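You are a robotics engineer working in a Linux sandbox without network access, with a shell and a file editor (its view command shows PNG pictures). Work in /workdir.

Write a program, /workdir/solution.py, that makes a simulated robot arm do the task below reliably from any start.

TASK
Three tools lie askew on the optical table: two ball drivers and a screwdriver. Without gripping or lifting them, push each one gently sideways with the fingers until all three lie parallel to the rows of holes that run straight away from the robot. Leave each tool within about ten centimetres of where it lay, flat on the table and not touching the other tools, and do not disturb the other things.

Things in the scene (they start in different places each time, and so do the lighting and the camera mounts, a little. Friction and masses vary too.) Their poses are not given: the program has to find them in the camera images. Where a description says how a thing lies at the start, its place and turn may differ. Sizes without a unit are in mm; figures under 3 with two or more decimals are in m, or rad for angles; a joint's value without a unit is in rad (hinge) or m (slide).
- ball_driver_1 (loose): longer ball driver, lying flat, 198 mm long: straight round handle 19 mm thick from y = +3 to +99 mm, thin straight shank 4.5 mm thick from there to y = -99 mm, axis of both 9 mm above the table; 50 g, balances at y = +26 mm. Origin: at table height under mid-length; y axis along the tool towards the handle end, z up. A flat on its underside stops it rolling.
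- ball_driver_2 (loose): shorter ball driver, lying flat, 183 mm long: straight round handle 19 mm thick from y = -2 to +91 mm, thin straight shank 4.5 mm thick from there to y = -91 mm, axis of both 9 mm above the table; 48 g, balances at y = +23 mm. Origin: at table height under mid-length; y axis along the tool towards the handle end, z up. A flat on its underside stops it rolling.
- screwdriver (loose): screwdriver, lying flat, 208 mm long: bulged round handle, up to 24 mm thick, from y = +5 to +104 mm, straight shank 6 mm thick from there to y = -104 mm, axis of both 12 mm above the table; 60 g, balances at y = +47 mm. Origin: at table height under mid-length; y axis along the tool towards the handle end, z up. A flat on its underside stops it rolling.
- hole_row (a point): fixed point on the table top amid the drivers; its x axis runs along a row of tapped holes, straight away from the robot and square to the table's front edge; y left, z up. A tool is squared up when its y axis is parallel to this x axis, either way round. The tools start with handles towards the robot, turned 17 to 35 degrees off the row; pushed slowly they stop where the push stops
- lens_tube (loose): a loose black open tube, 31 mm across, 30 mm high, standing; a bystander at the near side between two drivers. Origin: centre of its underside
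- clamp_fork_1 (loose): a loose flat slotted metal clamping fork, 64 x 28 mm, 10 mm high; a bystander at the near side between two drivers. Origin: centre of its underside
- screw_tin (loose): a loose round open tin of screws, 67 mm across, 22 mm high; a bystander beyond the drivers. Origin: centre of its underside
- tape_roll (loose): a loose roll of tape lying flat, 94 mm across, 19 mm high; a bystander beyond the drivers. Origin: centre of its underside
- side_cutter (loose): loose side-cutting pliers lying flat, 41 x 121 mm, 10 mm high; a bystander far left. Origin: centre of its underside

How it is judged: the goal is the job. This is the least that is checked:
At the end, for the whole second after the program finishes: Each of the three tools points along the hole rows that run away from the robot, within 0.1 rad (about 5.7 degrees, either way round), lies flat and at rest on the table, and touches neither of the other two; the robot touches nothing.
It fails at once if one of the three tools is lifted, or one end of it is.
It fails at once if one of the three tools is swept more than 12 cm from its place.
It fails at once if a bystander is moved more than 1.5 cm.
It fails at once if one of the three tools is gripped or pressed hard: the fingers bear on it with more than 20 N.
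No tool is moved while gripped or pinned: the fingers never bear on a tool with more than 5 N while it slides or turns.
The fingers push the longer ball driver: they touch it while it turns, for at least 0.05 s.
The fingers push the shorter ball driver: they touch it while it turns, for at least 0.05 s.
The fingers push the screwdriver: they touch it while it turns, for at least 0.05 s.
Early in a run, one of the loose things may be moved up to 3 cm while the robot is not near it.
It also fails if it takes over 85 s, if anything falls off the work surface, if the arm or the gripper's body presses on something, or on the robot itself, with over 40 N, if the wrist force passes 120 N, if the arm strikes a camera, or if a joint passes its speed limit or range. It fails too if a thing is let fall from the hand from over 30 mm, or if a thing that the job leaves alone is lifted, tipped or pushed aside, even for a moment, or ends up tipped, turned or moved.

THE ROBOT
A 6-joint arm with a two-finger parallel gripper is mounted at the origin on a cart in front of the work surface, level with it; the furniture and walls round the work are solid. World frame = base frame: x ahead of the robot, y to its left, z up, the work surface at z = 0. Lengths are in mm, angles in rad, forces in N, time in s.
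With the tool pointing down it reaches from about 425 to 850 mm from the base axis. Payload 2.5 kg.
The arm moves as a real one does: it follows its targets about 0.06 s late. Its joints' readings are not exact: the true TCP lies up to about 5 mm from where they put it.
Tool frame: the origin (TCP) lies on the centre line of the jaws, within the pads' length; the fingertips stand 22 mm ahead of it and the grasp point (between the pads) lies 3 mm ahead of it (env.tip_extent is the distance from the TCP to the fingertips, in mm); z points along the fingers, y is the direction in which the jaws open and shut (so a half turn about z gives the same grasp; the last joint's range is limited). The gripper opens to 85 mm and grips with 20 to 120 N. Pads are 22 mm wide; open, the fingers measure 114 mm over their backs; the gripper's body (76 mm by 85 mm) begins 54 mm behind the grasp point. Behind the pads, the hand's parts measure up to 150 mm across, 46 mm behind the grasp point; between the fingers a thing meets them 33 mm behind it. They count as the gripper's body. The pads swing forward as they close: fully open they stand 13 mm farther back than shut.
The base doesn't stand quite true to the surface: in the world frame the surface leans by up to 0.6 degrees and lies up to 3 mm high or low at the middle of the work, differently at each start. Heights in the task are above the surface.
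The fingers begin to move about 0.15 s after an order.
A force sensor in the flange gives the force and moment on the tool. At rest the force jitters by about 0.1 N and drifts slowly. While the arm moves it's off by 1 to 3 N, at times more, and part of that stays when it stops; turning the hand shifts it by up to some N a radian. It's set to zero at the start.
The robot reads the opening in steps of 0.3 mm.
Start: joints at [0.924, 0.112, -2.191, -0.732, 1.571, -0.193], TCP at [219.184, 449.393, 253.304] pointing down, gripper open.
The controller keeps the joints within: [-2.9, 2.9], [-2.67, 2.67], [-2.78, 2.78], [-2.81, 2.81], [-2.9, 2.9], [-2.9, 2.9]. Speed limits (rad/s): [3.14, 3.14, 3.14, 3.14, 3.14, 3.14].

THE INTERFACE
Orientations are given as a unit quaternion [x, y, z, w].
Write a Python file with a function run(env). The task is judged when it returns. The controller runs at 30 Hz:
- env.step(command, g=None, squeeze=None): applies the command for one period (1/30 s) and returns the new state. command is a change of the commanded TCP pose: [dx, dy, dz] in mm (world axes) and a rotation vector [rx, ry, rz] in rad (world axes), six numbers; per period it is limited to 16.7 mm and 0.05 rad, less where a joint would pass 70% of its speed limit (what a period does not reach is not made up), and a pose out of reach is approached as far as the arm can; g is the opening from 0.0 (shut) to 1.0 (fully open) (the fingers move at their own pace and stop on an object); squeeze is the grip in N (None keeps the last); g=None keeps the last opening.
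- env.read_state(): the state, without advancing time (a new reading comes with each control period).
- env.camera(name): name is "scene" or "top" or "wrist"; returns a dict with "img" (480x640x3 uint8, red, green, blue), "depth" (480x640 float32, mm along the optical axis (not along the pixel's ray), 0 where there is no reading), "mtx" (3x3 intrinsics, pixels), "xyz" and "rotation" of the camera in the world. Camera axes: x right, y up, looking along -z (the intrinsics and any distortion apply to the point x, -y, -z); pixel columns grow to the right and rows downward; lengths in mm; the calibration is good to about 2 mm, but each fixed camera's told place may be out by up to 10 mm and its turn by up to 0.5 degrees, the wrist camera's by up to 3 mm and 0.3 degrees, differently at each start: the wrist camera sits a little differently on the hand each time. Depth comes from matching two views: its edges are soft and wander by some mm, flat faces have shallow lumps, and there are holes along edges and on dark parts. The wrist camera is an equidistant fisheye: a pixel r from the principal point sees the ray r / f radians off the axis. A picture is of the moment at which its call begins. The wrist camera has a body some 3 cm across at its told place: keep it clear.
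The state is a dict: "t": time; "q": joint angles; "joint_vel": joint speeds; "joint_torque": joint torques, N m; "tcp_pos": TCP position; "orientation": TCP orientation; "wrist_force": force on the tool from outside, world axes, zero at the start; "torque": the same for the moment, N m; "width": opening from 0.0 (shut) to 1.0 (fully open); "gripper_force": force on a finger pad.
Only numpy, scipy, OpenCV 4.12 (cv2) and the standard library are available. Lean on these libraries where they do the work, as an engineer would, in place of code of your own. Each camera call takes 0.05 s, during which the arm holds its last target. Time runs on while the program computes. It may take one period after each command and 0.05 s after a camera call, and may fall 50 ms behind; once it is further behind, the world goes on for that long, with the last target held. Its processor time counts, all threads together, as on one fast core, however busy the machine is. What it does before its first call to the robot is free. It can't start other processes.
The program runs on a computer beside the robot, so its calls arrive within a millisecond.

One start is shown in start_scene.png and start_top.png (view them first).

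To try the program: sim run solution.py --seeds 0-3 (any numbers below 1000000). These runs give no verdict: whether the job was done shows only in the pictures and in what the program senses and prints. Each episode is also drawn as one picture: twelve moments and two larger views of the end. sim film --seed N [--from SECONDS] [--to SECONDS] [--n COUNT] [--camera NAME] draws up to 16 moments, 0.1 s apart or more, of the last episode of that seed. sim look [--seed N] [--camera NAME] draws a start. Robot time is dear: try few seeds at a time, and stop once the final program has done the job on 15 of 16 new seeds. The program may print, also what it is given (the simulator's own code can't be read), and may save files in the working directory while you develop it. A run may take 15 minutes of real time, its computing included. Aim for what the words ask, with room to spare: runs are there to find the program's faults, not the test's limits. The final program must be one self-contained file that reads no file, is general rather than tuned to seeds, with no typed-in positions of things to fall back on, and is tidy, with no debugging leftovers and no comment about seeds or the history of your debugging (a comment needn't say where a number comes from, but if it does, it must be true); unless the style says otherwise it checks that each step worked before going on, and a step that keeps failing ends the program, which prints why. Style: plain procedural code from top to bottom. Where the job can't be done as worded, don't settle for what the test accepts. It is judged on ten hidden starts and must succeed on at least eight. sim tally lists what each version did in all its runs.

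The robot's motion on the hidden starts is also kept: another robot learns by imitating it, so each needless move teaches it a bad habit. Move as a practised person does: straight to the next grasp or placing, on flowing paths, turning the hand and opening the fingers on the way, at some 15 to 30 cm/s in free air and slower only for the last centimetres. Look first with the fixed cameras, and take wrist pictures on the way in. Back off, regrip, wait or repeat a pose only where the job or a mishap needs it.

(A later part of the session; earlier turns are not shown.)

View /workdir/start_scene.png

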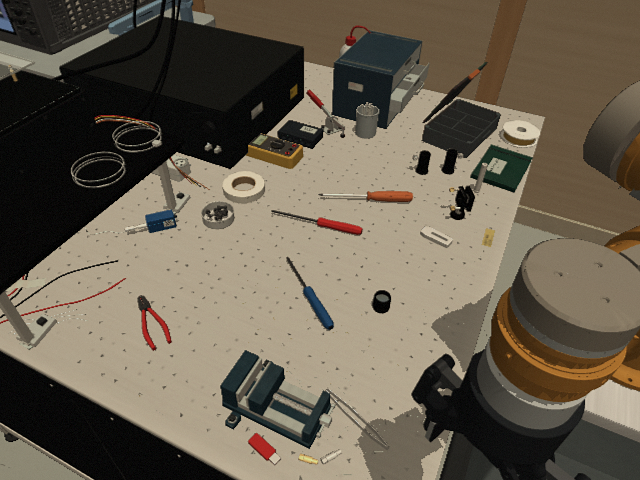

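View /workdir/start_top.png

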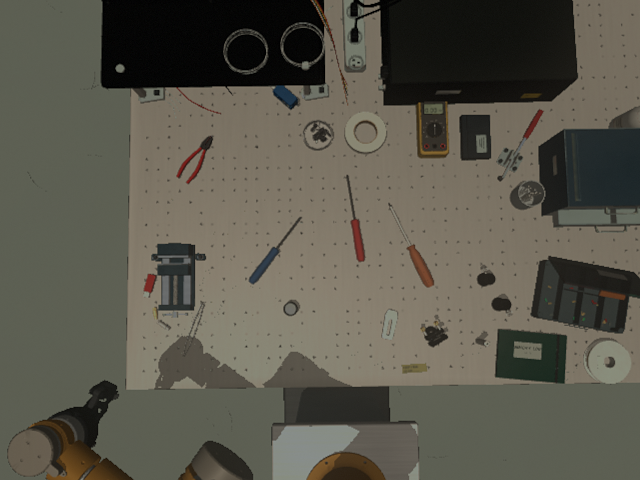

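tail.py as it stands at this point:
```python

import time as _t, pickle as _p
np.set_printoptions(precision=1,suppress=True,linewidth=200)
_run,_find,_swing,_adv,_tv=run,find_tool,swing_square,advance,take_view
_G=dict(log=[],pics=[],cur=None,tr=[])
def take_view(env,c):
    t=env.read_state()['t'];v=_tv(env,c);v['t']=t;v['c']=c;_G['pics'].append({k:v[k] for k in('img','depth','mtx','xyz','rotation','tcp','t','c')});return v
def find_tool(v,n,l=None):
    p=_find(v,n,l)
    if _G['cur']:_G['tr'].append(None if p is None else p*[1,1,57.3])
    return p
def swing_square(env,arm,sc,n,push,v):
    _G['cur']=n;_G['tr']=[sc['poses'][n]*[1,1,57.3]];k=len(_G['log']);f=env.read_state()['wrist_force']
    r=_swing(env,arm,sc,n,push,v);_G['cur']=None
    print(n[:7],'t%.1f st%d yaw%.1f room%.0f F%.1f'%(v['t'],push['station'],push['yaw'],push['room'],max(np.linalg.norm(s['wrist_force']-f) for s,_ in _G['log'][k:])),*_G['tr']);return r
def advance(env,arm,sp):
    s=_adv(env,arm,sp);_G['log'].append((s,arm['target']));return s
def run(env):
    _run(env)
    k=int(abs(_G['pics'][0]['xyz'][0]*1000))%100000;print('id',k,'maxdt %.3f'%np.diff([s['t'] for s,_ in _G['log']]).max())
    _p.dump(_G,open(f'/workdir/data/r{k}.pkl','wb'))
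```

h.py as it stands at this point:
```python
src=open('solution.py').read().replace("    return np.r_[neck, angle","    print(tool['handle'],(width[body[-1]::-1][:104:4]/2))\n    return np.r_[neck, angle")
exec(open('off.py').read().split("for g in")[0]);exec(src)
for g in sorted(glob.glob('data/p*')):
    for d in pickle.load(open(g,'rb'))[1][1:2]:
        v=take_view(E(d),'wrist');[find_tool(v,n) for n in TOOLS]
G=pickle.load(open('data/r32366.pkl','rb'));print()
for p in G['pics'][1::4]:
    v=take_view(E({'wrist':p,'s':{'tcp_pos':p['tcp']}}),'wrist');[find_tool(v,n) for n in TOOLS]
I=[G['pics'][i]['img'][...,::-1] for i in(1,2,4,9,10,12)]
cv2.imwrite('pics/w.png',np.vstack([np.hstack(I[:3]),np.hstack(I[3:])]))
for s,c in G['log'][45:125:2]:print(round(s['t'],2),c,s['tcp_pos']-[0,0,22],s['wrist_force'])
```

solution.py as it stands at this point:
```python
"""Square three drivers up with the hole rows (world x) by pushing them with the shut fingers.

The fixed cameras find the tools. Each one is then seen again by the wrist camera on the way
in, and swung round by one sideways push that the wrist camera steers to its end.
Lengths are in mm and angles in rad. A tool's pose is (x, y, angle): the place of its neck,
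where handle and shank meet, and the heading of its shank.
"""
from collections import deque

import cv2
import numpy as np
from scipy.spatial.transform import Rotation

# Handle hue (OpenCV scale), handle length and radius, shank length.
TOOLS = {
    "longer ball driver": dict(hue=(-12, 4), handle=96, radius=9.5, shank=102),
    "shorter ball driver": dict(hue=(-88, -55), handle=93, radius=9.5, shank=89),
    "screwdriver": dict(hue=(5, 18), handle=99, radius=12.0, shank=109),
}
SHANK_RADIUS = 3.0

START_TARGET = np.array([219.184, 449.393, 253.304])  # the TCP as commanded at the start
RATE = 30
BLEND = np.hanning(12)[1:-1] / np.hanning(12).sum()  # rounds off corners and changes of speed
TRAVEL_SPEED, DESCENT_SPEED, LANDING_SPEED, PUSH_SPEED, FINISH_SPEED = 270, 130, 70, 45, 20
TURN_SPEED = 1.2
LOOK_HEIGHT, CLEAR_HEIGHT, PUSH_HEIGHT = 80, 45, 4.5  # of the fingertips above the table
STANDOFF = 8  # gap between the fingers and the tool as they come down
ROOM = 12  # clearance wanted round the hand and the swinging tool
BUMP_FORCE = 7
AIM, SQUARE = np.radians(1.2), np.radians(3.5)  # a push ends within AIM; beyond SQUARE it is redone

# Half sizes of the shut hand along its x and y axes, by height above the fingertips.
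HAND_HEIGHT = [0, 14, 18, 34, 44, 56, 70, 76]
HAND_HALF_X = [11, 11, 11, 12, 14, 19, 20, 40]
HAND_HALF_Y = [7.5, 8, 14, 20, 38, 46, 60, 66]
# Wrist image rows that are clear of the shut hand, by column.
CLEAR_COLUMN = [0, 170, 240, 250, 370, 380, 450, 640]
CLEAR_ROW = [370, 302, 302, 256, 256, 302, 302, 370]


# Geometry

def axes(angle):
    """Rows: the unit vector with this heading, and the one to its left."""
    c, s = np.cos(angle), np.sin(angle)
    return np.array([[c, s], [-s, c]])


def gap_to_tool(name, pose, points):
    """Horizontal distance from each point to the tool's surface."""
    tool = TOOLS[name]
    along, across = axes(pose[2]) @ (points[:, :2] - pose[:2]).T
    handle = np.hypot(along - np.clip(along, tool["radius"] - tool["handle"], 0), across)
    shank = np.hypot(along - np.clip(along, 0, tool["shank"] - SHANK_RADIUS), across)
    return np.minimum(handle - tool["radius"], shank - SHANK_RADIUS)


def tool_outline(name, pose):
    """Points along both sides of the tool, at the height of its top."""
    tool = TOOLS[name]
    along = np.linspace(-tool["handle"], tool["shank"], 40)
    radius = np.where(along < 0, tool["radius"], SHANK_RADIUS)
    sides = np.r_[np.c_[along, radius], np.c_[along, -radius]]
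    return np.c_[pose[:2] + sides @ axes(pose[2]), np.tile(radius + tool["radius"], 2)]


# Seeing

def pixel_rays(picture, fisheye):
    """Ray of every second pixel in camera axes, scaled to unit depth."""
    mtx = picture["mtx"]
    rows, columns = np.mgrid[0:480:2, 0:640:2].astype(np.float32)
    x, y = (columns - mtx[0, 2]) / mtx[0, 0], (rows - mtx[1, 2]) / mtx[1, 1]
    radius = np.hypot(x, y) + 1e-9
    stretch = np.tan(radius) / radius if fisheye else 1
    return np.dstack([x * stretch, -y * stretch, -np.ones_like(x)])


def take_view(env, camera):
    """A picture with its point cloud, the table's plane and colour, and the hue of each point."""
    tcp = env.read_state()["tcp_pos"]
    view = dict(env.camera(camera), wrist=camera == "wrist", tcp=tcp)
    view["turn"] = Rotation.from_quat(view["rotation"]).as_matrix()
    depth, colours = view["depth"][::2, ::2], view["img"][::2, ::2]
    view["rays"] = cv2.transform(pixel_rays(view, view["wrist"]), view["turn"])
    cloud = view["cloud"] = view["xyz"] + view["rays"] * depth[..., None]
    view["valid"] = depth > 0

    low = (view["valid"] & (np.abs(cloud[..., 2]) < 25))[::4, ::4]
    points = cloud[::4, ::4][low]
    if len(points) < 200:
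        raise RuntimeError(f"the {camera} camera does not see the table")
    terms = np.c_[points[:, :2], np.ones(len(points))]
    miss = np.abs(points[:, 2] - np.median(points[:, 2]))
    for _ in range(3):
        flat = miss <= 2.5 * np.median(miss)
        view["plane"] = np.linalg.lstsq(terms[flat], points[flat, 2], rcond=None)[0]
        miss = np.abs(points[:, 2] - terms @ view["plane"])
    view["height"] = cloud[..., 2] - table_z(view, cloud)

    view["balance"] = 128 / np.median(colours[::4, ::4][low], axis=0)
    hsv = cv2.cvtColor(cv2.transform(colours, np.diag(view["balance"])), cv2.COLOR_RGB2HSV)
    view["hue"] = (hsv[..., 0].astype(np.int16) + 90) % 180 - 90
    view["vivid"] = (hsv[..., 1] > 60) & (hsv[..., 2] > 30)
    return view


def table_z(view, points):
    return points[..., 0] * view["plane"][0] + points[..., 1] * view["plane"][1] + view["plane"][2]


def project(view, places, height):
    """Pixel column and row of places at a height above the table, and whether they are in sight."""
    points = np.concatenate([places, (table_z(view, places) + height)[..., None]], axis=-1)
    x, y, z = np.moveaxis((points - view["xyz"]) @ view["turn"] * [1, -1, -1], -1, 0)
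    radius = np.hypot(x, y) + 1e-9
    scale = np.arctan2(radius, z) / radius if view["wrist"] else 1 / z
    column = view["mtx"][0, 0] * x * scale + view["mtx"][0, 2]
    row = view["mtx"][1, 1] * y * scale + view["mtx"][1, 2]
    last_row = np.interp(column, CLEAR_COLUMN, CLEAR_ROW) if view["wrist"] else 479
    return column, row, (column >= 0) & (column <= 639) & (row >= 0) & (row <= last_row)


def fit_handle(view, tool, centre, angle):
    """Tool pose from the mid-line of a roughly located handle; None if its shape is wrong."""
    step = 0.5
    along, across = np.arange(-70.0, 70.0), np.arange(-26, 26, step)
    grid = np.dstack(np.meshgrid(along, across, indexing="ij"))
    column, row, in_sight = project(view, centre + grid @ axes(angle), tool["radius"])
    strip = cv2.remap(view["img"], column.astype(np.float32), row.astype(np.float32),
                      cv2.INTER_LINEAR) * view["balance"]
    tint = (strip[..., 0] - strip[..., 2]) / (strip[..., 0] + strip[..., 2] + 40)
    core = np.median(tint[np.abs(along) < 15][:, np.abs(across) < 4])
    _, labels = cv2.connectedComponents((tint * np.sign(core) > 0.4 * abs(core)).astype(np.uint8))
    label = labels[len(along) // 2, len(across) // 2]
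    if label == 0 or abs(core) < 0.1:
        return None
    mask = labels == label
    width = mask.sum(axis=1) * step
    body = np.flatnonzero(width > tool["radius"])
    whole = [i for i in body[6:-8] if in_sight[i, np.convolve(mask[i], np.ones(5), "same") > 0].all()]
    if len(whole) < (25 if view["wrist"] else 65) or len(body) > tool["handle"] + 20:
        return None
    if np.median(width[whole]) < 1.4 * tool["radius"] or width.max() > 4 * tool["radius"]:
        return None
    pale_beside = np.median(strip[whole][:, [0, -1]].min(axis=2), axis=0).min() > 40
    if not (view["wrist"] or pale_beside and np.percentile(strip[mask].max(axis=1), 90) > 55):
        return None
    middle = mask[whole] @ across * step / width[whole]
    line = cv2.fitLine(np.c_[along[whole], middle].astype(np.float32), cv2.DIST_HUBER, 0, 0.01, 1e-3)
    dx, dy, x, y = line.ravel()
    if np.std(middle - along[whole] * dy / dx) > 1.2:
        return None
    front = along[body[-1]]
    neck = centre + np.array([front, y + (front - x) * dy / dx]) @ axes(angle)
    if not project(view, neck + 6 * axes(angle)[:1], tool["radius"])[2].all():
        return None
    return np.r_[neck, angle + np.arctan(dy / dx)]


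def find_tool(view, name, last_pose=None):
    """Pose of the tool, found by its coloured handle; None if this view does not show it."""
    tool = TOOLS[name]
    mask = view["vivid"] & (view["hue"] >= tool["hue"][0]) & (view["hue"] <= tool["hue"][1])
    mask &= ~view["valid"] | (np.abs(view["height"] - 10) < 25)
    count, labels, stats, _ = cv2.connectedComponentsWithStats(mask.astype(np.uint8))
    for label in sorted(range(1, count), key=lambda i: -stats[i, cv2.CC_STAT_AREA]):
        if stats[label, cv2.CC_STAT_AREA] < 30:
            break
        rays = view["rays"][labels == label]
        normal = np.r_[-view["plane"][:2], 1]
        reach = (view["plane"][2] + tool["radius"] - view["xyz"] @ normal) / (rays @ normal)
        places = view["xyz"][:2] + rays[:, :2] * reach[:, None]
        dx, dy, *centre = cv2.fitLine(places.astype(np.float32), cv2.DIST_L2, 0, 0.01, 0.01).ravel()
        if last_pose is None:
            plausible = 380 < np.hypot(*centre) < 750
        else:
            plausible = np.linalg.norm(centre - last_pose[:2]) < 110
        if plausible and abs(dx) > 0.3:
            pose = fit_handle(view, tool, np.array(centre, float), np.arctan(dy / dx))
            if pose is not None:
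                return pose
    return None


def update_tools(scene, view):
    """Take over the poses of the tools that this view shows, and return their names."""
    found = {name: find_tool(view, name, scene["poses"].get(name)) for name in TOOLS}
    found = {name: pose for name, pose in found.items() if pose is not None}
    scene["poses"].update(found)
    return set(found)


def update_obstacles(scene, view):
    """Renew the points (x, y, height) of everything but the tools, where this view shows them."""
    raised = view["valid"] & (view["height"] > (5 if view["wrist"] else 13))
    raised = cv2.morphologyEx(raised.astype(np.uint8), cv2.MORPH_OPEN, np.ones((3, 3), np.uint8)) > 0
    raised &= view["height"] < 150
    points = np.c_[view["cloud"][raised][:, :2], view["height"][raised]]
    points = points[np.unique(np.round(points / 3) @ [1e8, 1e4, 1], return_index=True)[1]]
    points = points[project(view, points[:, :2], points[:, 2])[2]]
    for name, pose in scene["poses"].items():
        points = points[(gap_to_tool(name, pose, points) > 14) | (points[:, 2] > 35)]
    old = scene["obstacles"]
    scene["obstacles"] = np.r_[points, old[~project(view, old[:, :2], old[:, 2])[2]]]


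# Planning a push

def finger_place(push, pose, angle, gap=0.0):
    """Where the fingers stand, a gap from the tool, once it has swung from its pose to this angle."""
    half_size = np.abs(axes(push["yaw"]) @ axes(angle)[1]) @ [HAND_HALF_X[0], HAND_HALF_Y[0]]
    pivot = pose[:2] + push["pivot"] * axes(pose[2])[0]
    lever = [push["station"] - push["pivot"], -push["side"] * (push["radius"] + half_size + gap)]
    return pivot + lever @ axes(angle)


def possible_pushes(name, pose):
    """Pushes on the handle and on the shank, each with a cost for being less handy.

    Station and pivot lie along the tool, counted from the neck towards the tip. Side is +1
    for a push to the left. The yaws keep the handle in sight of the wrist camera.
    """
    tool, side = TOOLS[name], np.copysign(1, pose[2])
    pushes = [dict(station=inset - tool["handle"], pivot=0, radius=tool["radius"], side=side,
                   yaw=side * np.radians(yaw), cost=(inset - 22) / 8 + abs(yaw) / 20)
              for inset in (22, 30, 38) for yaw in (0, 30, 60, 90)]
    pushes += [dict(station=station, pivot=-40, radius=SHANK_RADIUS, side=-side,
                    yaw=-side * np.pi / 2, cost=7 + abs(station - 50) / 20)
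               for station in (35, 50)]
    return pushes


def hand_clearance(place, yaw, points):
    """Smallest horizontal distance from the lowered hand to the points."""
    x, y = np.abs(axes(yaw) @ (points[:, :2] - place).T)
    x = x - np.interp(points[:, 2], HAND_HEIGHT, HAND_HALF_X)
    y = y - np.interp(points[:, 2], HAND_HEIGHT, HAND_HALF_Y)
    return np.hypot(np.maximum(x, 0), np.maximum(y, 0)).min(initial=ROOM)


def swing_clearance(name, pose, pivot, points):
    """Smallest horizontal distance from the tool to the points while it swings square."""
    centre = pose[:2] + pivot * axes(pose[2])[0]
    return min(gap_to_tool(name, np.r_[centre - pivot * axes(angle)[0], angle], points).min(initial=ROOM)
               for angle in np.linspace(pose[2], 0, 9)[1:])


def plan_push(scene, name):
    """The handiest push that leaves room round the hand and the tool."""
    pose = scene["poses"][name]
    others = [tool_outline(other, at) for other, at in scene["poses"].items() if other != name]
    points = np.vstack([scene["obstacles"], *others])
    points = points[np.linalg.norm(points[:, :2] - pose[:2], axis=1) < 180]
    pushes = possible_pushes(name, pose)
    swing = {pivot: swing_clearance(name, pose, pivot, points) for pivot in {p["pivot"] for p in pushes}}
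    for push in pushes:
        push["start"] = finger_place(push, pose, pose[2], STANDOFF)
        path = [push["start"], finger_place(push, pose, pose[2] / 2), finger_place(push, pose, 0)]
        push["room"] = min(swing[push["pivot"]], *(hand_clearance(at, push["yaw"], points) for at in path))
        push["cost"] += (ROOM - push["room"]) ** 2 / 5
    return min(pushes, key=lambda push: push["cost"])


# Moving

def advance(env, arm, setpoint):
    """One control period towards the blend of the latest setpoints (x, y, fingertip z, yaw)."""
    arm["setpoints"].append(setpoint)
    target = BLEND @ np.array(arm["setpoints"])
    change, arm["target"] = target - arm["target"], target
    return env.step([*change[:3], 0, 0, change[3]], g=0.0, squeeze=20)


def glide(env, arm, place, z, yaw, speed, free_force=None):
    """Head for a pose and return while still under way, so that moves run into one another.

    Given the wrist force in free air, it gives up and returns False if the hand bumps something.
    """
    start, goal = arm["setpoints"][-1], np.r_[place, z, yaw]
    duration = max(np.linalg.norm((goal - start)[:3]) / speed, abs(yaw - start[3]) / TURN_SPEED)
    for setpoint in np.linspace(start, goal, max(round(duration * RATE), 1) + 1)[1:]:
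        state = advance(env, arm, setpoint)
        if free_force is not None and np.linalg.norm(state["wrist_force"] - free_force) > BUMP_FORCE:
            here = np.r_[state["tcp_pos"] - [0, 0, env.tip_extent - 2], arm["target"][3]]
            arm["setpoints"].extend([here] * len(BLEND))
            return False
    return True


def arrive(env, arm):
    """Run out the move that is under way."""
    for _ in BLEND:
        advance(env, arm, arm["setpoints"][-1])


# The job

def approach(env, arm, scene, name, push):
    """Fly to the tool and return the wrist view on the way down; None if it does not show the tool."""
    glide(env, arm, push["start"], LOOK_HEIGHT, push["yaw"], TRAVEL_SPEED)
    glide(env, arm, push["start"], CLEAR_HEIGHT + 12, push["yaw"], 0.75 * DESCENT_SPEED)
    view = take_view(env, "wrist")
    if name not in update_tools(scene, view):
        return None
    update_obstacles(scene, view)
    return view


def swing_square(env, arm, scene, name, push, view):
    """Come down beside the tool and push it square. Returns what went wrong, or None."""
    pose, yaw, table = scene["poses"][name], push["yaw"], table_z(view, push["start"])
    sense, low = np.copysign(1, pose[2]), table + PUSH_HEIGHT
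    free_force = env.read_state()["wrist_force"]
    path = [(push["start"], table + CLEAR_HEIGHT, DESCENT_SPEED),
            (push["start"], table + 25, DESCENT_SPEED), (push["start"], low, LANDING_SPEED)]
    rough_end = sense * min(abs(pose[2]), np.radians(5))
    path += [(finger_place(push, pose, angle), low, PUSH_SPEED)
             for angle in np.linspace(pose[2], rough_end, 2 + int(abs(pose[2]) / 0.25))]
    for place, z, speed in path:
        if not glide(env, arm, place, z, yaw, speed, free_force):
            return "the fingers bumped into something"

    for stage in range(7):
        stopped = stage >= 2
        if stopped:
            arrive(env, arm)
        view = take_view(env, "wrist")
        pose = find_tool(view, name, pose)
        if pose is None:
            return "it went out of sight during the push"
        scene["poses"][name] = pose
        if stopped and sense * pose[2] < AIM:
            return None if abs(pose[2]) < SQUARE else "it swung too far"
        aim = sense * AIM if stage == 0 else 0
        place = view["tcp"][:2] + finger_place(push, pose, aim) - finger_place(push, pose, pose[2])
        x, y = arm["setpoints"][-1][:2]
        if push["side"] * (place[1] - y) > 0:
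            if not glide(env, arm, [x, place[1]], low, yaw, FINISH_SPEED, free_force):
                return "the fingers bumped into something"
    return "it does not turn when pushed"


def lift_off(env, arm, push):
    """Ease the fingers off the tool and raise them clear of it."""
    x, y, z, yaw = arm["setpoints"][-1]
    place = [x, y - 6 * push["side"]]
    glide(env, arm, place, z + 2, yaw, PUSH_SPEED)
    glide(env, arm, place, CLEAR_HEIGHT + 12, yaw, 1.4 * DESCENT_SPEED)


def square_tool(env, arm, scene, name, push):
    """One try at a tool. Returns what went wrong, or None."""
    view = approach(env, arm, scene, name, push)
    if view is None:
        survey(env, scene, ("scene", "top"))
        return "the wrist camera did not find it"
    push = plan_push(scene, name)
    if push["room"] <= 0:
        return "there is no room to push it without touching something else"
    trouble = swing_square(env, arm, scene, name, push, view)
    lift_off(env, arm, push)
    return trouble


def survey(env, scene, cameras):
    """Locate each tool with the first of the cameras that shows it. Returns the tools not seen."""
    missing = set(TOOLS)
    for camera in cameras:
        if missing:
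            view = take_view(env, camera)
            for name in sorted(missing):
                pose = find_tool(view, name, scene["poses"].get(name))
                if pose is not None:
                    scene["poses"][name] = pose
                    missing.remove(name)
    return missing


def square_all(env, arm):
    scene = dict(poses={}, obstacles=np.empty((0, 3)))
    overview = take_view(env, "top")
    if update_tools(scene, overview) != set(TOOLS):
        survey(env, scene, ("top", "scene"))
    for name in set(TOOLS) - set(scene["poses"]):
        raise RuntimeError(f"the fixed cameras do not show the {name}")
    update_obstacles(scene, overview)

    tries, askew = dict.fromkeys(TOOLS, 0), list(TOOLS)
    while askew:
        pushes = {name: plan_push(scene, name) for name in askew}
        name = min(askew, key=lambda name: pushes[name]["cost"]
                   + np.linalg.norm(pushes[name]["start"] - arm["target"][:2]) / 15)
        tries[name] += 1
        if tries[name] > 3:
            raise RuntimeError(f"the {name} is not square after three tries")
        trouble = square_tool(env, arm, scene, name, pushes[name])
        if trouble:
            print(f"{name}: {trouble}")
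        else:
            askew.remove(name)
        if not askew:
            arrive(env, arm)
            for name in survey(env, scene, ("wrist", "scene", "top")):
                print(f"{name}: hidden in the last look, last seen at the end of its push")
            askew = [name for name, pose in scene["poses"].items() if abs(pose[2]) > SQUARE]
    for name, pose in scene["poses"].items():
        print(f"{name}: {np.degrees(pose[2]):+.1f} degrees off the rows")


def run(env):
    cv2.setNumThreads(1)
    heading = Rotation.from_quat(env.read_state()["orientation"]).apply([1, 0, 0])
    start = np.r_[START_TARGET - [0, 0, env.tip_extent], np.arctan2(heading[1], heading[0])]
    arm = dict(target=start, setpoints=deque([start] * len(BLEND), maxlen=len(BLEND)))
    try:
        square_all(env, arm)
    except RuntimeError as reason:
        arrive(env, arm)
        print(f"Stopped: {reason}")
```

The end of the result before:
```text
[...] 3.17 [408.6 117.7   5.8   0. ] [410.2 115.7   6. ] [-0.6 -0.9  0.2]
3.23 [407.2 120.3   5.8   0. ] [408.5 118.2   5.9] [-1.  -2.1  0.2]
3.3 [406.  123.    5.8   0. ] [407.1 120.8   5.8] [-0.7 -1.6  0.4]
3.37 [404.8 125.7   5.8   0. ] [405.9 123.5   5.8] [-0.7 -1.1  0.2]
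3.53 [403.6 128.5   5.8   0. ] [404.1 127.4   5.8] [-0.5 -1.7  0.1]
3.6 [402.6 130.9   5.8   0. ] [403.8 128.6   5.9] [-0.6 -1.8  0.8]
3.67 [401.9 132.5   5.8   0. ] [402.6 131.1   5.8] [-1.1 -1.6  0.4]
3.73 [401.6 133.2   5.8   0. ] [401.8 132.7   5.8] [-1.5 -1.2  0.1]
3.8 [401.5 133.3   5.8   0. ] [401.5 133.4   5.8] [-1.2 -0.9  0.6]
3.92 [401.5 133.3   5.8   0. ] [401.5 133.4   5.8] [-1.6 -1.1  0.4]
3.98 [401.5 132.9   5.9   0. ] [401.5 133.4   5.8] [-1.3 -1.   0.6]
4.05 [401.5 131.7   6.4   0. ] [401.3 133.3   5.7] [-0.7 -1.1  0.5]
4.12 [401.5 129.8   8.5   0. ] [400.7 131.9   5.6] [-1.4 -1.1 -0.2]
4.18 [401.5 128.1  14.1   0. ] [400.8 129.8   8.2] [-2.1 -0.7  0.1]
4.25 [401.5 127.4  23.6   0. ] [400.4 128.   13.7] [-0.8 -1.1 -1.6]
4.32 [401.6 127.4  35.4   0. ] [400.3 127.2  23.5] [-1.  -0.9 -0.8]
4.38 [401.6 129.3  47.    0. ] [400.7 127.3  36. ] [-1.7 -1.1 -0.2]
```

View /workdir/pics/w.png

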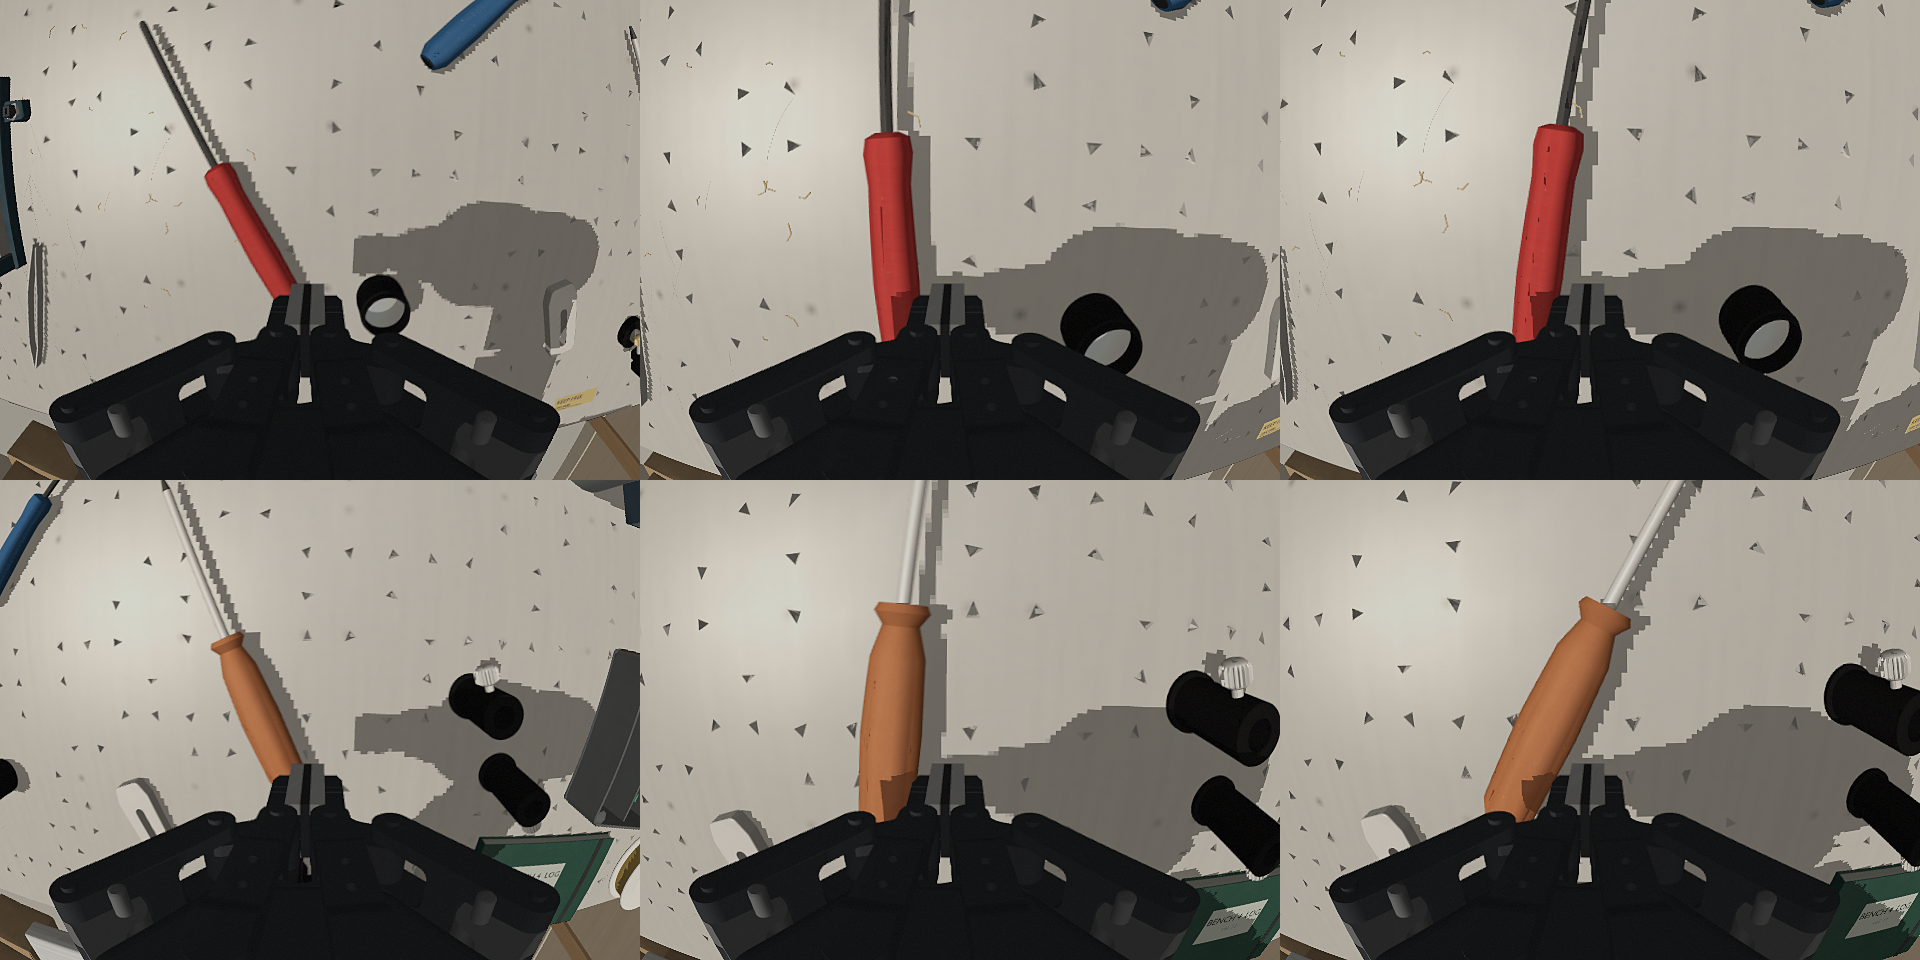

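```bash
cd /workdir; python3 - <<'E'
s=open('solution.py').read()
def r(a,b):
    global s
    assert a in s,a
    s=s.replace(a,b)
r("handle length and radius, shank length.","handle length and radius, shank length, and the balance point,\n# counted from the neck towards the tip. A pushed tool pivots about its balance point.")
r("shank=102)","shank=102, pivot=-23)");r("shank=89)","shank=89, pivot=-25)");r("shank=109)","shank=109, pivot=-42)")
r('''    pushes = [dict(station=inset - tool["handle"], pivot=0, radius=tool["radius"], side=side,
                   yaw=side * np.radians(yaw), cost=(inset - 22) / 8 + abs(yaw) / 20)
              for inset in (22, 30, 38) for yaw in (0, 30, 60, 90)]
    pushes += [dict(station=station, pivot=-40, radius=SHANK_RADIUS, side=-side,
                    yaw=-side * np.pi / 2, cost=7 + abs(station - 50) / 20)
               for station in (35, 50)]
    return pushes
''','''    on_handle = [dict(station=inset - tool["handle"], radius=tool["radius"], side=side,
                      yaw=side * np.radians(yaw), cost=(inset - 18) / 8 + abs(yaw) / 18)
                 for inset in (18, 25, 32) for yaw in (0, -20, 60)]
    on_shank = [dict(station=station, radius=SHANK_RADIUS, side=-side,
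                     yaw=-side * np.pi / 2, cost=9 + abs(station - 40) / 20)
                for station in (25, 40, 60)]
    return [dict(push, pivot=tool["pivot"]) for push in on_handle + on_shank
            if abs(push["station"] - tool["pivot"]) > MIN_LEVER]
''')
r("BUMP_FORCE = 7","MIN_LEVER = 30  # from the pivot to the fingers\nBUMP_FORCE = 8")
r('''def swing_clearance(name, pose, pivot, points):
    """Smallest horizontal distance from the tool to the points while it swings square."""
''','''def swing_clearance(name, pose, points):
    """Smallest horizontal distance from the tool to the points while it swings square."""
    pivot = TOOLS[name]["pivot"]
''')
r('''    swing = {pivot: swing_clearance(name, pose, pivot, points) for pivot in {p["pivot"] for p in pushes}}
''','''    swing_room = swing_clearance(name, pose, points)
''')
r('swing[push["pivot"]]','swing_room')
r('''    rough_end = sense * min(abs(pose[2]), np.radians(5))
    path += [(finger_place(push, pose, angle), low, PUSH_SPEED)
             for angle in np.linspace(pose[2], rough_end, 2 + int(abs(pose[2]) / 0.25))]
''','''    path += [(finger_place(push, pose, angle, SHORT_BY[0]), low, PUSH_SPEED)
             for angle in np.linspace(pose[2], 0, 2 + int(abs(pose[2]) / 0.25))[1:]]
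''')
r('''        aim = sense * AIM if stage == 0 else 0
        place = view["tcp"][:2] + finger_place(push, pose, aim) - finger_place(push, pose, pose[2])
        x, y = arm["setpoints"][-1][:2]
        if push["side"] * (place[1] - y) > 0:
            if not glide(env, arm, [x, place[1]], low, yaw, FINISH_SPEED, free_force):
''','''        to_go = finger_place(push, pose, 0, short_by) - finger_place(push, pose, pose[2])
        x, y = arm["setpoints"][-1][:2]
        end_y = view["state"]["tcp_pos"][1] + to_go[1]
        if push["side"] * (end_y - y) > 0:
            if not glide(env, arm, [x, end_y], low, yaw, FINISH_SPEED, free_force):
''')
r('''    for stage in range(7):
''','''    for stage, short_by in enumerate(SHORT_BY[1:]):
''')
r("ROOM = 12","SHORT_BY = [6, 1.5, 0, 0, 0, 0, 0]  # how far short of square a push aims, picture after picture\nROOM = 12")
r('''    tcp = env.read_state()["tcp_pos"]
''','''    state = env.read_state()
''');r("tcp=tcp","state=state")
r('free_force = env.read_state()["wrist_force"]','free_force = view["state"]["wrist_force"]')
r("270, 130, 70, 45, 20","270, 130, 70, 35, 16")
open('solution.py','w').write(s)
t=open('tail.py').read().replace("'tcp',","'state',").replace("    _p.dump(","    _G['pics']=_G['pics'][:20]\n    _p.dump(")
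t=t.replace("    k=int(","""    for c in('top','scene'):
        v=_tv(env,c);print(c,[None if p is None else round(float(p[2]*57.3),1) for p in[_find(v,n) for n in TOOLS]],end=' ')
    k=int(""")
open('tail.py','w').write(t)
E
rm data/r*; cat solution.py tail.py > dbg.py; sim run dbg.py --seeds 2-4
```

```text
seed 2: ran (12.07 s)
  peaks (forces smoothed over 0.04 s; joint_speed as a share of its limit): {'wrist_N': 2.57, 'joint_speed': 0.31}
  printed:
    longer  t1.9 st-78 yaw0.0 room12 F3.6 [473.9 157.8  27.2] [474.3 149.6   7.3] [474.  148.3   4.8] [474.2 145.9  -0.8]
    screwdr t6.0 st-81 yaw0.0 room12 F3.9 [ 496.6 -166.3   21.3] [ 498.1 -174.6    8.9] [ 498.3 -176.6    6.6] [ 498.4 -183.6   -2. ]
    shorter ball driver: there is no room to push it without touching something else
    shorter ball driver: there is no room to push it without touching something else
    shorter ball driver: there is no room to push it without touching something else
    Stopped: the shorter ball driver is not square after three tries
    top [-0.3, None, -1.1] scene [0.1, None, -2.3] id 32366 maxdt 0.133
seed 3: ran (16.67 s)
  peaks (forces smoothed over 0.04 s; joint_speed as a share of its limit): {'wrist_N': 2.48, 'joint_speed': 0.28}
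  printed:
    screwdr t1.9 st-81 yaw0.0 room12 F4.1 [509.  212.8  37.4] [515.6 189.    6.1] [515.4 186.9   3.4] [514.6 180.8  -4.5]
    screwdriver: it swung too far
    screwdr t5.0 st-81 yaw-0.0 room12 F4.2 [514.6 181.5  -4. ] [514.6 181.   -4.1] [514.9 181.   -4. ] [514.7 181.1  -3.9] [515.  184.1  -0. ]
    longer  t8.5 st-78 yaw0.0 room12 F3.4 [516.6  18.3  36.5] [516.3   5.1   7. ] [515.8   3.7   4.2] [515.8   1.6  -1. ]
    shorter t11.9 st-75 yaw-0.0 room12 F5.1 [ 526.7 -161.7  -32.3] [ 526.3 -154.3  -13.1] [ 525.3 -150.2   -3.7] [ 525.5 -149.1    0. ]
    longer ball driver: -1.0 degrees off the rows
    shorter ball driver: +0.2 degrees off the rows
    screwdriver: +0.3 degrees off the rows
    top [-0.6, None, 0.4] scene [-0.5, 1.2, 0.3] id 36026 maxdt 0.133
seed 4: ran (14.3 s)
  peaks (forces smoothed over 0.04 s; joint_speed as a share of its limit): {'wrist_N': 2.51, 'joint_speed': 0.38}
  printed:
    shorter t2.2 st-75 yaw-0.0 room10 F4.4 [620.3  42.3 -30.1] [621.2  50.9  -9.7] [620.8  52.9  -5.4] [620.6  55.6   1. ]
    longer  t5.3 st-78 yaw0.0 room12 F3.0 [618.3 153.5  13. ] [617.6 151.4   7.4] [618.2 150.2   4.7] [617.7 147.8  -0.8]
    screwdr t9.1 st-74 yaw1.0 room12 F4.5 [ 564.2 -230.4   14.5] [ 563.1 -230.2   14.8] [ 563.  -230.5   14.3] [ 564.6 -239.4    3.1] [ 564.7 -241.7    0.1]
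    longer ball driver: +0.2 degrees off the rows
    shorter ball driver: +1.8 degrees off the rows
    screwdriver: +0.0 degrees off the rows
    top [-0.7, 0.8, 0.0] scene [0.1, 1.6, -0.1] id 55848 maxdt 0.083
seed 2 drawn, picture: /workdir/pics/film_17_2.png
seed 3 drawn, picture: /workdir/pics/film_17_3.png
seed 4 drawn, picture: /workdir/pics/film_17_4.png
3 run
```

```bash
cd /workdir; cat > h.py <<'E'
exec(open('off.py').read().split("for g in")[0])
for k in(32366,36026,55848):
  G=pickle.load(open(f'data/r{k}.pkl','rb'));print(k);sc=dict(poses={},obstacles=np.empty((0,3)))
  for i,p in enumerate(G['pics']):
    if i and p['c']!='wrist':continue
    v=take_view(E({p['c']:p,'s':p['state']}),p['c']);F=update_tools(sc,v);T=p['state']['tcp_pos']
    if T[2]>60:update_obstacles(sc,v)
    n=min(TOOLS,key=lambda n:np.linalg.norm(sc['poses'][n][:2]-T[:2]));q=sc['poses'][n];A=axes(q[2])
    l=A@(T[:2]-q[:2]);hs=np.abs(A[1])@[11,7.5]
    print(round(p['t'],2),n[:6],T,f(q),'piv',q[:2]+A[0]*TOOLS[n]['pivot'],'st %.1f gap %.1f'%(l[0],abs(l[1])-hs-TOOLS[n]['radius']),Rotation.from_quat(p['state']['orientation']).inv().apply(p['xyz']-T))
    if k==32366 and i==9:
        o=sc['obstacles'];print(plan_push(sc,n),swing_clearance(n,q,o));print(o[np.linalg.norm(o[:,:2]-q[:2],axis=1)<110][::3]);cv2.imwrite('pics/w.png',np.hstack([p['img'],G['pics'][1]['img'],G['pics'][5]['img']])[...,::-1])
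E
python3 h.py
```

View /workdir/pics/film_17_2.png

```text
32366
0.0 longer [216.6 446.  246.7] [479.  159.8  28. ] piv [458.7 149. ] st -97.3 gap 354.6 [ -277.9   363.1 -1120.7]
1.88 longer [421.4 100.1  98.3] [473.9 157.8  27.2] piv [453.4 147.3] st -73.1 gap 6.1 [  68.9    4.1 -121.4]
3.47 longer [401.9 117.9  27.8] [474.3 149.6   7.3] piv [451.4 146.7] st -75.8 gap 4.0 [  68.9    4.1 -121.4]
3.55 longer [400.7 120.   27.7] [474.  148.3   4.8] piv [451.  146.4] st -75.4 gap 4.3 [  68.9    4.1 -121.4]
3.97 longer [398.3 125.4  27.7] [474.2 145.9  -0.8] piv [451.2 146.2] st -75.6 gap 4.3 [  68.9    4.1 -121.4]
5.95 screwd [ 436.9 -217.    99.2] [ 496.6 -166.3   21.3] piv [ 457.5 -181.6] st -74.1 gap 2.6 [  68.9    4.1 -121.4]
7.2 screwd [ 422.5 -213.4   26.2] [ 498.1 -174.6    8.9] piv [ 456.7 -181.2] st -80.7 gap 5.5 [  68.9    4.1 -121.4]
7.25 screwd [ 421.6 -211.9   26. ] [ 498.3 -176.6    6.6] piv [ 456.6 -181.4] st -80.3 gap 5.6 [  68.9    4.1 -121.4]
7.67 screwd [ 418.5 -206.3   25.8] [ 498.4 -183.6   -2. ] piv [ 456.4 -182.1] st -79.0 gap 5.6 [  68.9    4.1 -121.4]
9.52 shorte [572.2  41.8  99. ] [604.2 -26.6 -44.5] piv [586.3  -9.1] st -70.7 gap 3.8 [  68.9    4.1 -121.4]
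{'station': -75, 'radius': 9.5, 'side': np.float64(-1.0), 'yaw': np.float64(-0.0), 'cost': np.float64(67.21846549958023), 'pivot': -25, 'start': array([572. ,  47.8]), 'room': np.float64(-6.332821045815651)} -6.332821045815651
[[532.4  35.4  10.2]
 [534.6  30.6  14.1]
 [535.3  32.4  15.9]
 [534.3  36.2  12.8]
 [534.7  37.6   9.7]
 [536.5  32.4  15.9]
 [538.2  36.1  16.6]
 [538.4  39.   14.5]
 [540.7  34.   17.3]
 [539.1  40.2  10.4]
 [540.6  40.9   8.8]
 [544.3  33.9  17. ]
 [543.6  40.2   6.2]
 [543.3  37.7  14.1]
 [546.4  34.1  17.8]
 [546.4  36.1  16.9]
 [546.3  38.1  11.6]
 [549.5  33.4  15.6]
 [550.4  35.5  10.9]
 [548.   37.5   9.6]
 [550.9  30.1  16.4]
 [552.5  31.7  14.2]
 [555.9  24.7  18.6]
 [555.7  30.7   7.2]
 [554.6  32.6   5.5]
 [558.2  23.5  15.3]
 [559.3  26.5   9.9]
 [557.6  28.9   5.6]
 [562.2  23.9   9.8]
 [565.3  19.4  14.7]
 [563.4  21.9  11.2]
 [567.8  13.1  18.1]
 [567.8  18.1  11.4]
 [566.1  20.4   7.2]
 [568.7  17.4  12.9]]
9.9 shorte [573.3  46.7  94.7] [603.7 -27.1 -44.7] piv [586.   -9.5] st -73.5 gap 8.4 [  68.9    4.1 -121.4]
10.28 shorte [572.4  47.5  94.3] [603.6 -26.7 -44.5] piv [585.7  -9.2] st -74.3 gap 8.6 [  68.9    4.1 -121.4]
36026
0.0 screwd [216.9 446.3 249.1] [503.9 201.6  38.2] piv [470.9 175.7] st -74.5 gap 345.1 [ -266.    365.  -1110.6]
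1.88 screwd [457.9 127.9  99.3] [509.  212.8  37.4] piv [475.6 187.3] st -92.1 gap 11.7 [  68.9    4.1 -121.4]
3.6 screwd [440.9 155.7  28. ] [515.6 189.    6.1] piv [473.9 184.5] st -77.8 gap 4.6 [  68.9    4.1 -121.4]
3.65 screwd [439.9 157.1  28. ] [515.4 186.9   3.4] piv [473.5 184.4] st -77.2 gap 5.0 [  68.9    4.1 -121.4]
4.03 screwd [436.6 161.9  27.9] [514.6 180.8  -4.5] piv [472.8 184. ] st -76.4 gap 4.6 [  68.9    4.1 -121.4]
4.98 screwd [436.4 211.4  98.4] [514.6 181.5  -4. ] piv [472.7 184.5] st -80.1 gap 4.0 [  68.9    4.1 -121.4]
5.73 screwd [435.3 214.5  30.7] [514.6 181.   -4.1] piv [472.7 184. ] st -81.5 gap 7.5 [  68.9    4.1 -121.4]
5.78 screwd [434.8 214.3  28.6] [514.9 181.   -4. ] piv [473. 184.] st -82.3 gap 7.3 [  68.9    4.1 -121.4]
6.17 screwd [434.1 210.   28.3] [514.7 181.1  -3.9] piv [472.8 183.9] st -82.3 gap 3.2 [  68.9    4.1 -121.4]
6.75 screwd [433.8 206.6  27.9] [515.  184.1  -0. ] piv [473.  184.1] st -81.3 gap 3.0 [  68.9    4.1 -121.4]
8.47 longer [469.  -47.   99.6] [516.6  18.3  36.5] piv [498.2   4.6] st -77.1 gap 2.1 [  68.9    4.1 -121.4]
10.38 longer [446.3 -24.6  27.5] [516.3   5.1   7. ] piv [493.5   2.3] st -73.0 gap 2.6 [  68.9    4.1 -121.4]
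10.47 longer [445.2 -22.5  27.3] [515.8   3.7   4.2] piv [492.8   2.1] st -72.3 gap 3.2 [  68.9    4.1 -121.3]
10.88 longer [443.1 -17.7  27.4] [515.8   1.6  -1. ] piv [492.8   2. ] st -72.3 gap 3.3 [  68.9    4.1 -121.3]
11.9 shorte [476.8 -92.9  98.6] [ 526.7 -161.7  -32.3] piv [ 505.5 -148.3] st -78.9 gap 9.7 [  68.9    4.1 -121.4]
13.58 shorte [ 459.  -118.7   27.4] [ 526.3 -154.3  -13.1] piv [ 502.  -148.6] st -73.6 gap 0.1 [  68.9    4.1 -121.4]
13.93 shorte [ 455.4 -126.9   27.4] [ 525.3 -150.2   -3.7] piv [ 500.4 -148.6] st -71.3 gap 1.1 [  68.9    4.1 -121.4]
14.35 shorte [ 455.4 -130.7   27.2] [ 525.5 -149.1    0. ] piv [ 500.5 -149.1] st -70.1 gap 1.4 [  68.9    4.1 -121.4]
15.17 shorte [ 456.3 -125.3   80.7] [ 525.9 -149.     0.2] piv [ 500.9 -149.1] st -69.5 gap 6.9 [  68.9    4.1 -121.3]
55848
0.0 longer [218.6 448.6 252.2] [607.  154.6  12.8] piv [584.6 149.5] st -313.7 gap 353.5 [ -240.4   377.8 -1083.7]
2.18 longer [562.9 105.1  99.3] [618.1 153.9  13.2] piv [595.8 148.6] st -65.0 gap 15.5 [  68.9    4.1 -121.4]
3.8 shorte [551.9  84.1  31. ] [621.2  50.9  -9.7] piv [596.6  55.2] st -73.9 gap 2.2 [  68.9    4.1 -121.4]
3.98 shorte [550.1  80.3  31.1] [620.8  52.9  -5.4] piv [595.9  55.3] st -72.9 gap 2.6 [  68.9    4.1 -121.4]
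4.43 shorte [548.8  74.7  31. ] [620.6  55.6   1. ] piv [595.6  55.2] st -71.5 gap 3.1 [  68.9    4.1 -121.4]
5.28 longer [549.6 106.4  98.5] [618.3 153.5  13. ] piv [595.9 148.3] st -77.5 gap 11.3 [  68.9    4.1 -121.4]
6.37 longer [544.  118.8  30.5] [617.6 151.4   7.4] piv [594.7 148.4] st -77.1 gap 4.5 [  68.9    4.1 -121.4]
6.45 longer [542.8 121.1  30.4] [618.2 150.2   4.7] piv [595.3 148.3] st -77.5 gap 5.0 [  68.9    4.1 -121.4]
6.87 longer [540.8 126.5  30.9] [617.7 147.8  -0.8] piv [594.7 148.1] st -76.6 gap 5.2 [  68.9    4.1 -121.3]
9.08 screwd [ 479.2 -273.7  100.9] [ 564.2 -230.4   14.5] piv [ 523.5 -240.8] st -93.1 gap -1.3 [  68.9    4.1 -121.4]
10.83 screwd [ 497.  -277.3   31.8] [ 563.1 -230.2   14.8] piv [ 522.5 -241. ] st -76.0 gap 6.5 [  68.9    4.1 -121.4]
10.92 screwd [ 494.7 -275.    30.9] [ 563.  -230.5   14.3] piv [ 522.3 -240.9] st -77.2 gap 4.3 [  68.9    4.1 -121.4]
11.53 screwd [ 491.6 -268.    32.1] [ 564.6 -239.4    3.1] piv [ 522.7 -241.7] st -74.5 gap 4.6 [  68.9    4.1 -121.4]
12.02 screwd [ 491.5 -266.3   32.1] [ 564.7 -241.7    0.1] piv [ 522.7 -241.8] st -73.2 gap 4.9 [  68.9    4.1 -121.4]
12.8 screwd [ 492.8 -273.1   81.5] [ 564.2 -241.7    0. ] piv [ 522.2 -241.7] st -71.5 gap 11.9 [  68.9    4.1 -121.4]
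```

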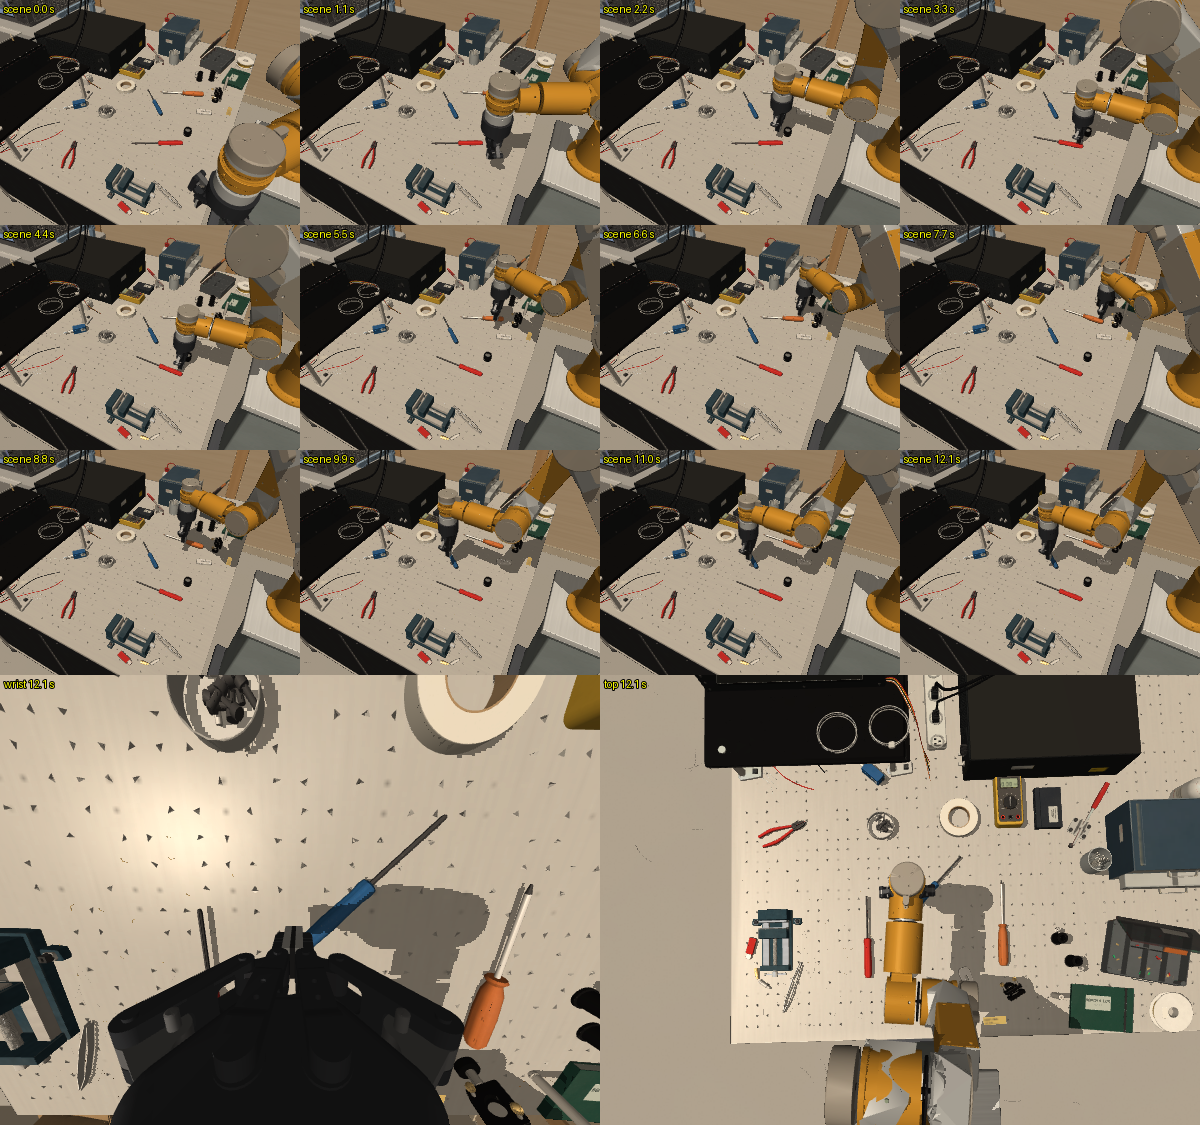

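```bash
cd /workdir; python3 - <<'E'
import pickle,numpy as np
G=pickle.load(open('data/r32366.pkl','rb'))
for s,c in G['log'][20:200:15]:print(round(np.hypot(*s['tcp_pos'][:2])),s['tcp_pos'][2].round(),s['q'].round(2))
s=open('solution.py').read()
def r(a,b):
    global s
    assert a in s,a
    s=s.replace(a,b)
r("[0, 14, 18, 34, 44, 56, 70, 76]","[0, 10, 18, 34, 44, 56, 70, 76]")
r("[11, 11, 11, 12, 14","[12, 12, 12, 12, 14")
r("[7.5, 8, 14, 20,","[11.5, 12, 14.5, 20,")
r("STANDOFF = 8","LOOK_BACK = 15  # the way in starts this far behind the landing place, to keep that in sight\nSTANDOFF = 7")
r("[6, 1.5, 0,","[5, 1.5, 0.3,")
r('''    points = points[project(view, points[:, :2], points[:, 2])[2]]
''','''    old = scene["obstacles"]
    points = np.r_[points[project(view, points[:, :2], points[:, 2])[2]],
                   old[~project(view, old[:, :2], old[:, 2])[2]]]
''')
r('''    old = scene["obstacles"]
    scene["obstacles"] = np.r_[points, old[~project(view, old[:, :2], old[:, 2])[2]]]
''','''    scene["obstacles"] = points
''')
r('''    glide(env, arm, push["start"], LOOK_HEIGHT, push["yaw"], TRAVEL_SPEED)
''','''    lookout = push["start"] - LOOK_BACK * axes(push["yaw"])[0]
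    glide(env, arm, lookout, LOOK_HEIGHT, push["yaw"], TRAVEL_SPEED)
''')
r('''def arrive(env, arm):
    """Run out the move that is under way."""
    for _ in BLEND:
''','''def run_out(env, arm, periods=len(BLEND)):
    """Let the move that is under way go on, by default to its end."""
    for _ in range(periods):
''')
r('''        if stopped:
            arrive(env, arm)
''','''        run_out(env, arm, len(BLEND) if stopped else 2)
''')
s=s.replace("arrive(","run_out(")
open('solution.py','w').write(s)
E
rm data/r*; cat solution.py tail.py > dbg.py; for s in 2 7 16 28; do sim run dbg.py --seeds $s; done
```

```text
441 206.0 [ 0.66  0.1  -2.44 -0.97  1.57 -0.11]
415 159.0 [ 0.36  0.24 -2.59 -1.26  1.57 -0.07]
426 111.0 [ 0.06  0.5  -2.58 -1.5   1.57 -0.01]
430 61.0 [ 0.    0.77 -2.55 -1.75  1.57  0.  ]
428 27.0 [ 0.01  0.93 -2.53 -1.89  1.57  0.01]
420 28.0 [ 0.04  0.94 -2.55 -1.93  1.57  0.04]
418 28.0 [ 0.07  0.95 -2.56 -1.94  1.57  0.07]
415 40.0 [ 0.06  0.89 -2.58 -1.89  1.57  0.06]
409 85.0 [-0.14  0.66 -2.64 -1.73  1.57 -0.14]
432 93.0 [-0.44  0.6  -2.56 -1.59  1.57 -0.44]
488 99.0 [-0.66  0.6  -2.37 -1.4   1.57 -0.66]
485 44.0 [-0.68  0.81 -2.35 -1.59  1.57 -0.68]
seed 2: ran (14.92 s)
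  peaks (forces smoothed over 0.04 s; joint_speed as a share of its limit): {'wrist_N': 2.28, 'joint_speed': 0.31}
  printed:
    longer  t1.9 st-78 yaw0.0 room12 F3.8 [473.6 157.5  27. ] [473.6 149.7   8. ] [474.1 147.2   2.5] [474.1 145.9  -0.4]
    shorter t5.8 st-75 yaw-0.0 room12 F4.9 [603.9 -26.7 -44.7] [606.9 -10.8  -8.6] [607.4  -7.7  -2.4] [607.7  -6.9  -0.5]
    screwdr t10.6 st-81 yaw0.0 room12 F3.8 [ 497.3 -165.9   21.4] [ 498.9 -173.8   10. ] [ 498.8 -179.8    2.9] [ 499.1 -182.4   -0.3]
    longer ball driver: +0.5 degrees off the rows
    shorter ball driver: +0.5 degrees off the rows
    screwdriver: -0.3 degrees off the rows
    top [0.4, 0.3, None] scene [0.4, 0.4, 0.3] id 32366 maxdt 0.083
seed 2 drawn, picture: /workdir/pics/film_18_2.png
1 run
seed 7: ran (13.65 s)
  peaks (forces smoothed over 0.04 s; joint_speed as a share of its limit): {'wrist_N': 2.4, 'joint_speed': 0.32}
  printed:
    shorter t2.0 st-75 yaw-0.0 room7 F5.6 [541.1  56.2 -19. ] [540.5  58.9 -12.6] [540.9  63.5  -2.7] [541.2  64.6  -0.1]
    screwdr t5.2 st-81 yaw0.0 room12 F5.4 [612.7 162.4  17.1] [612.5 154.6   6.6] [612.2 151.3   2.8] [612.9 149.5   0.5]
    longer  t9.0 st-78 yaw0.0 room12 F3.3 [ 574.1 -150.5   27.8] [ 575.7 -159.3    6.6] [ 575.3 -161.1    2.7] [ 575.1 -162.5   -0.5]
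    longer ball driver: -0.6 degrees off the rows
    shorter ball driver: +0.2 degrees off the rows
    screwdriver: +0.6 degrees off the rows
    top [None, 0.9, 1.7] scene [-0.4, 0.3, 0.5] id 39051 maxdt 0.083
seed 7 drawn, picture: /workdir/pics/film_19_7.png
1 run
seed 16: ran (14.95 s)
  peaks (forces smoothed over 0.04 s; joint_speed as a share of its limit): {'wrist_N': 2.36, 'joint_speed': 0.37}
  printed:
    shorter t2.1 st-75 yaw-0.0 room12 F4.3 [511.1   9.4 -14.8] [510.9  10.4 -12.5] [511.   14.   -3.5] [511.5  15.1  -0.3]
    screwdr t5.2 st-81 yaw0.0 room12 F5.1 [573.  128.8  32.6] [577.6 108.5   6.3] [577.4 105.4   2.5] [577.8 103.6   0.2]
    longer  t9.5 st-64 yaw1.0 room10 F4.2 [ 499.5 -205.6   28.1] [ 499.  -212.7   16.3] [ 499.  -216.8    6.4] [ 500.3 -218.9    0.3]
    longer ball driver: +0.4 degrees off the rows
    shorter ball driver: +0.0 degrees off the rows
    screwdriver: +0.6 degrees off the rows
    top [1.2, 0.5, 1.2] scene [0.4, 0.0, 0.6] id 20305 maxdt 0.083
seed 16 drawn, picture: /workdir/pics/film_20_16.png
1 run
seed 28: ran (14.72 s)
  peaks (forces smoothed over 0.04 s; joint_speed as a share of its limit): {'wrist_N': 2.35, 'joint_speed': 0.44}
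  printed:
    screwdr t2.1 st-81 yaw0.0 room12 F4.8 [636.3 221.4  31.8] [641.  200.2   3.8] [640.5 196.9  -0.1] [639.7 194.5  -3.3]
    longer  t6.2 st-64 yaw0.0 room11 F3.4 [552.1 -59.2  16.1] [552.  -58.1  12. ] [552.9 -61.4   4.1] [553.  -62.3   0.4]
    shorter t10.5 st-75 yaw-0.0 room12 F4.2 [ 506.2 -142.8   -7.1] [ 505.2 -142.5   -7.1] [ 505.9 -142.6   -7.1] [ 506.6 -139.7   -0. ]
    longer ball driver: -0.1 degrees off the rows
    shorter ball driver: -0.0 degrees off the rows
    screwdriver: -3.1 degrees off the rows
    top [1.1, None, -2.2] scene [0.4, 0.4, -3.1] id 9256 maxdt 0.083
seed 28 drawn, picture: /workdir/pics/film_21_28.png
1 run
```

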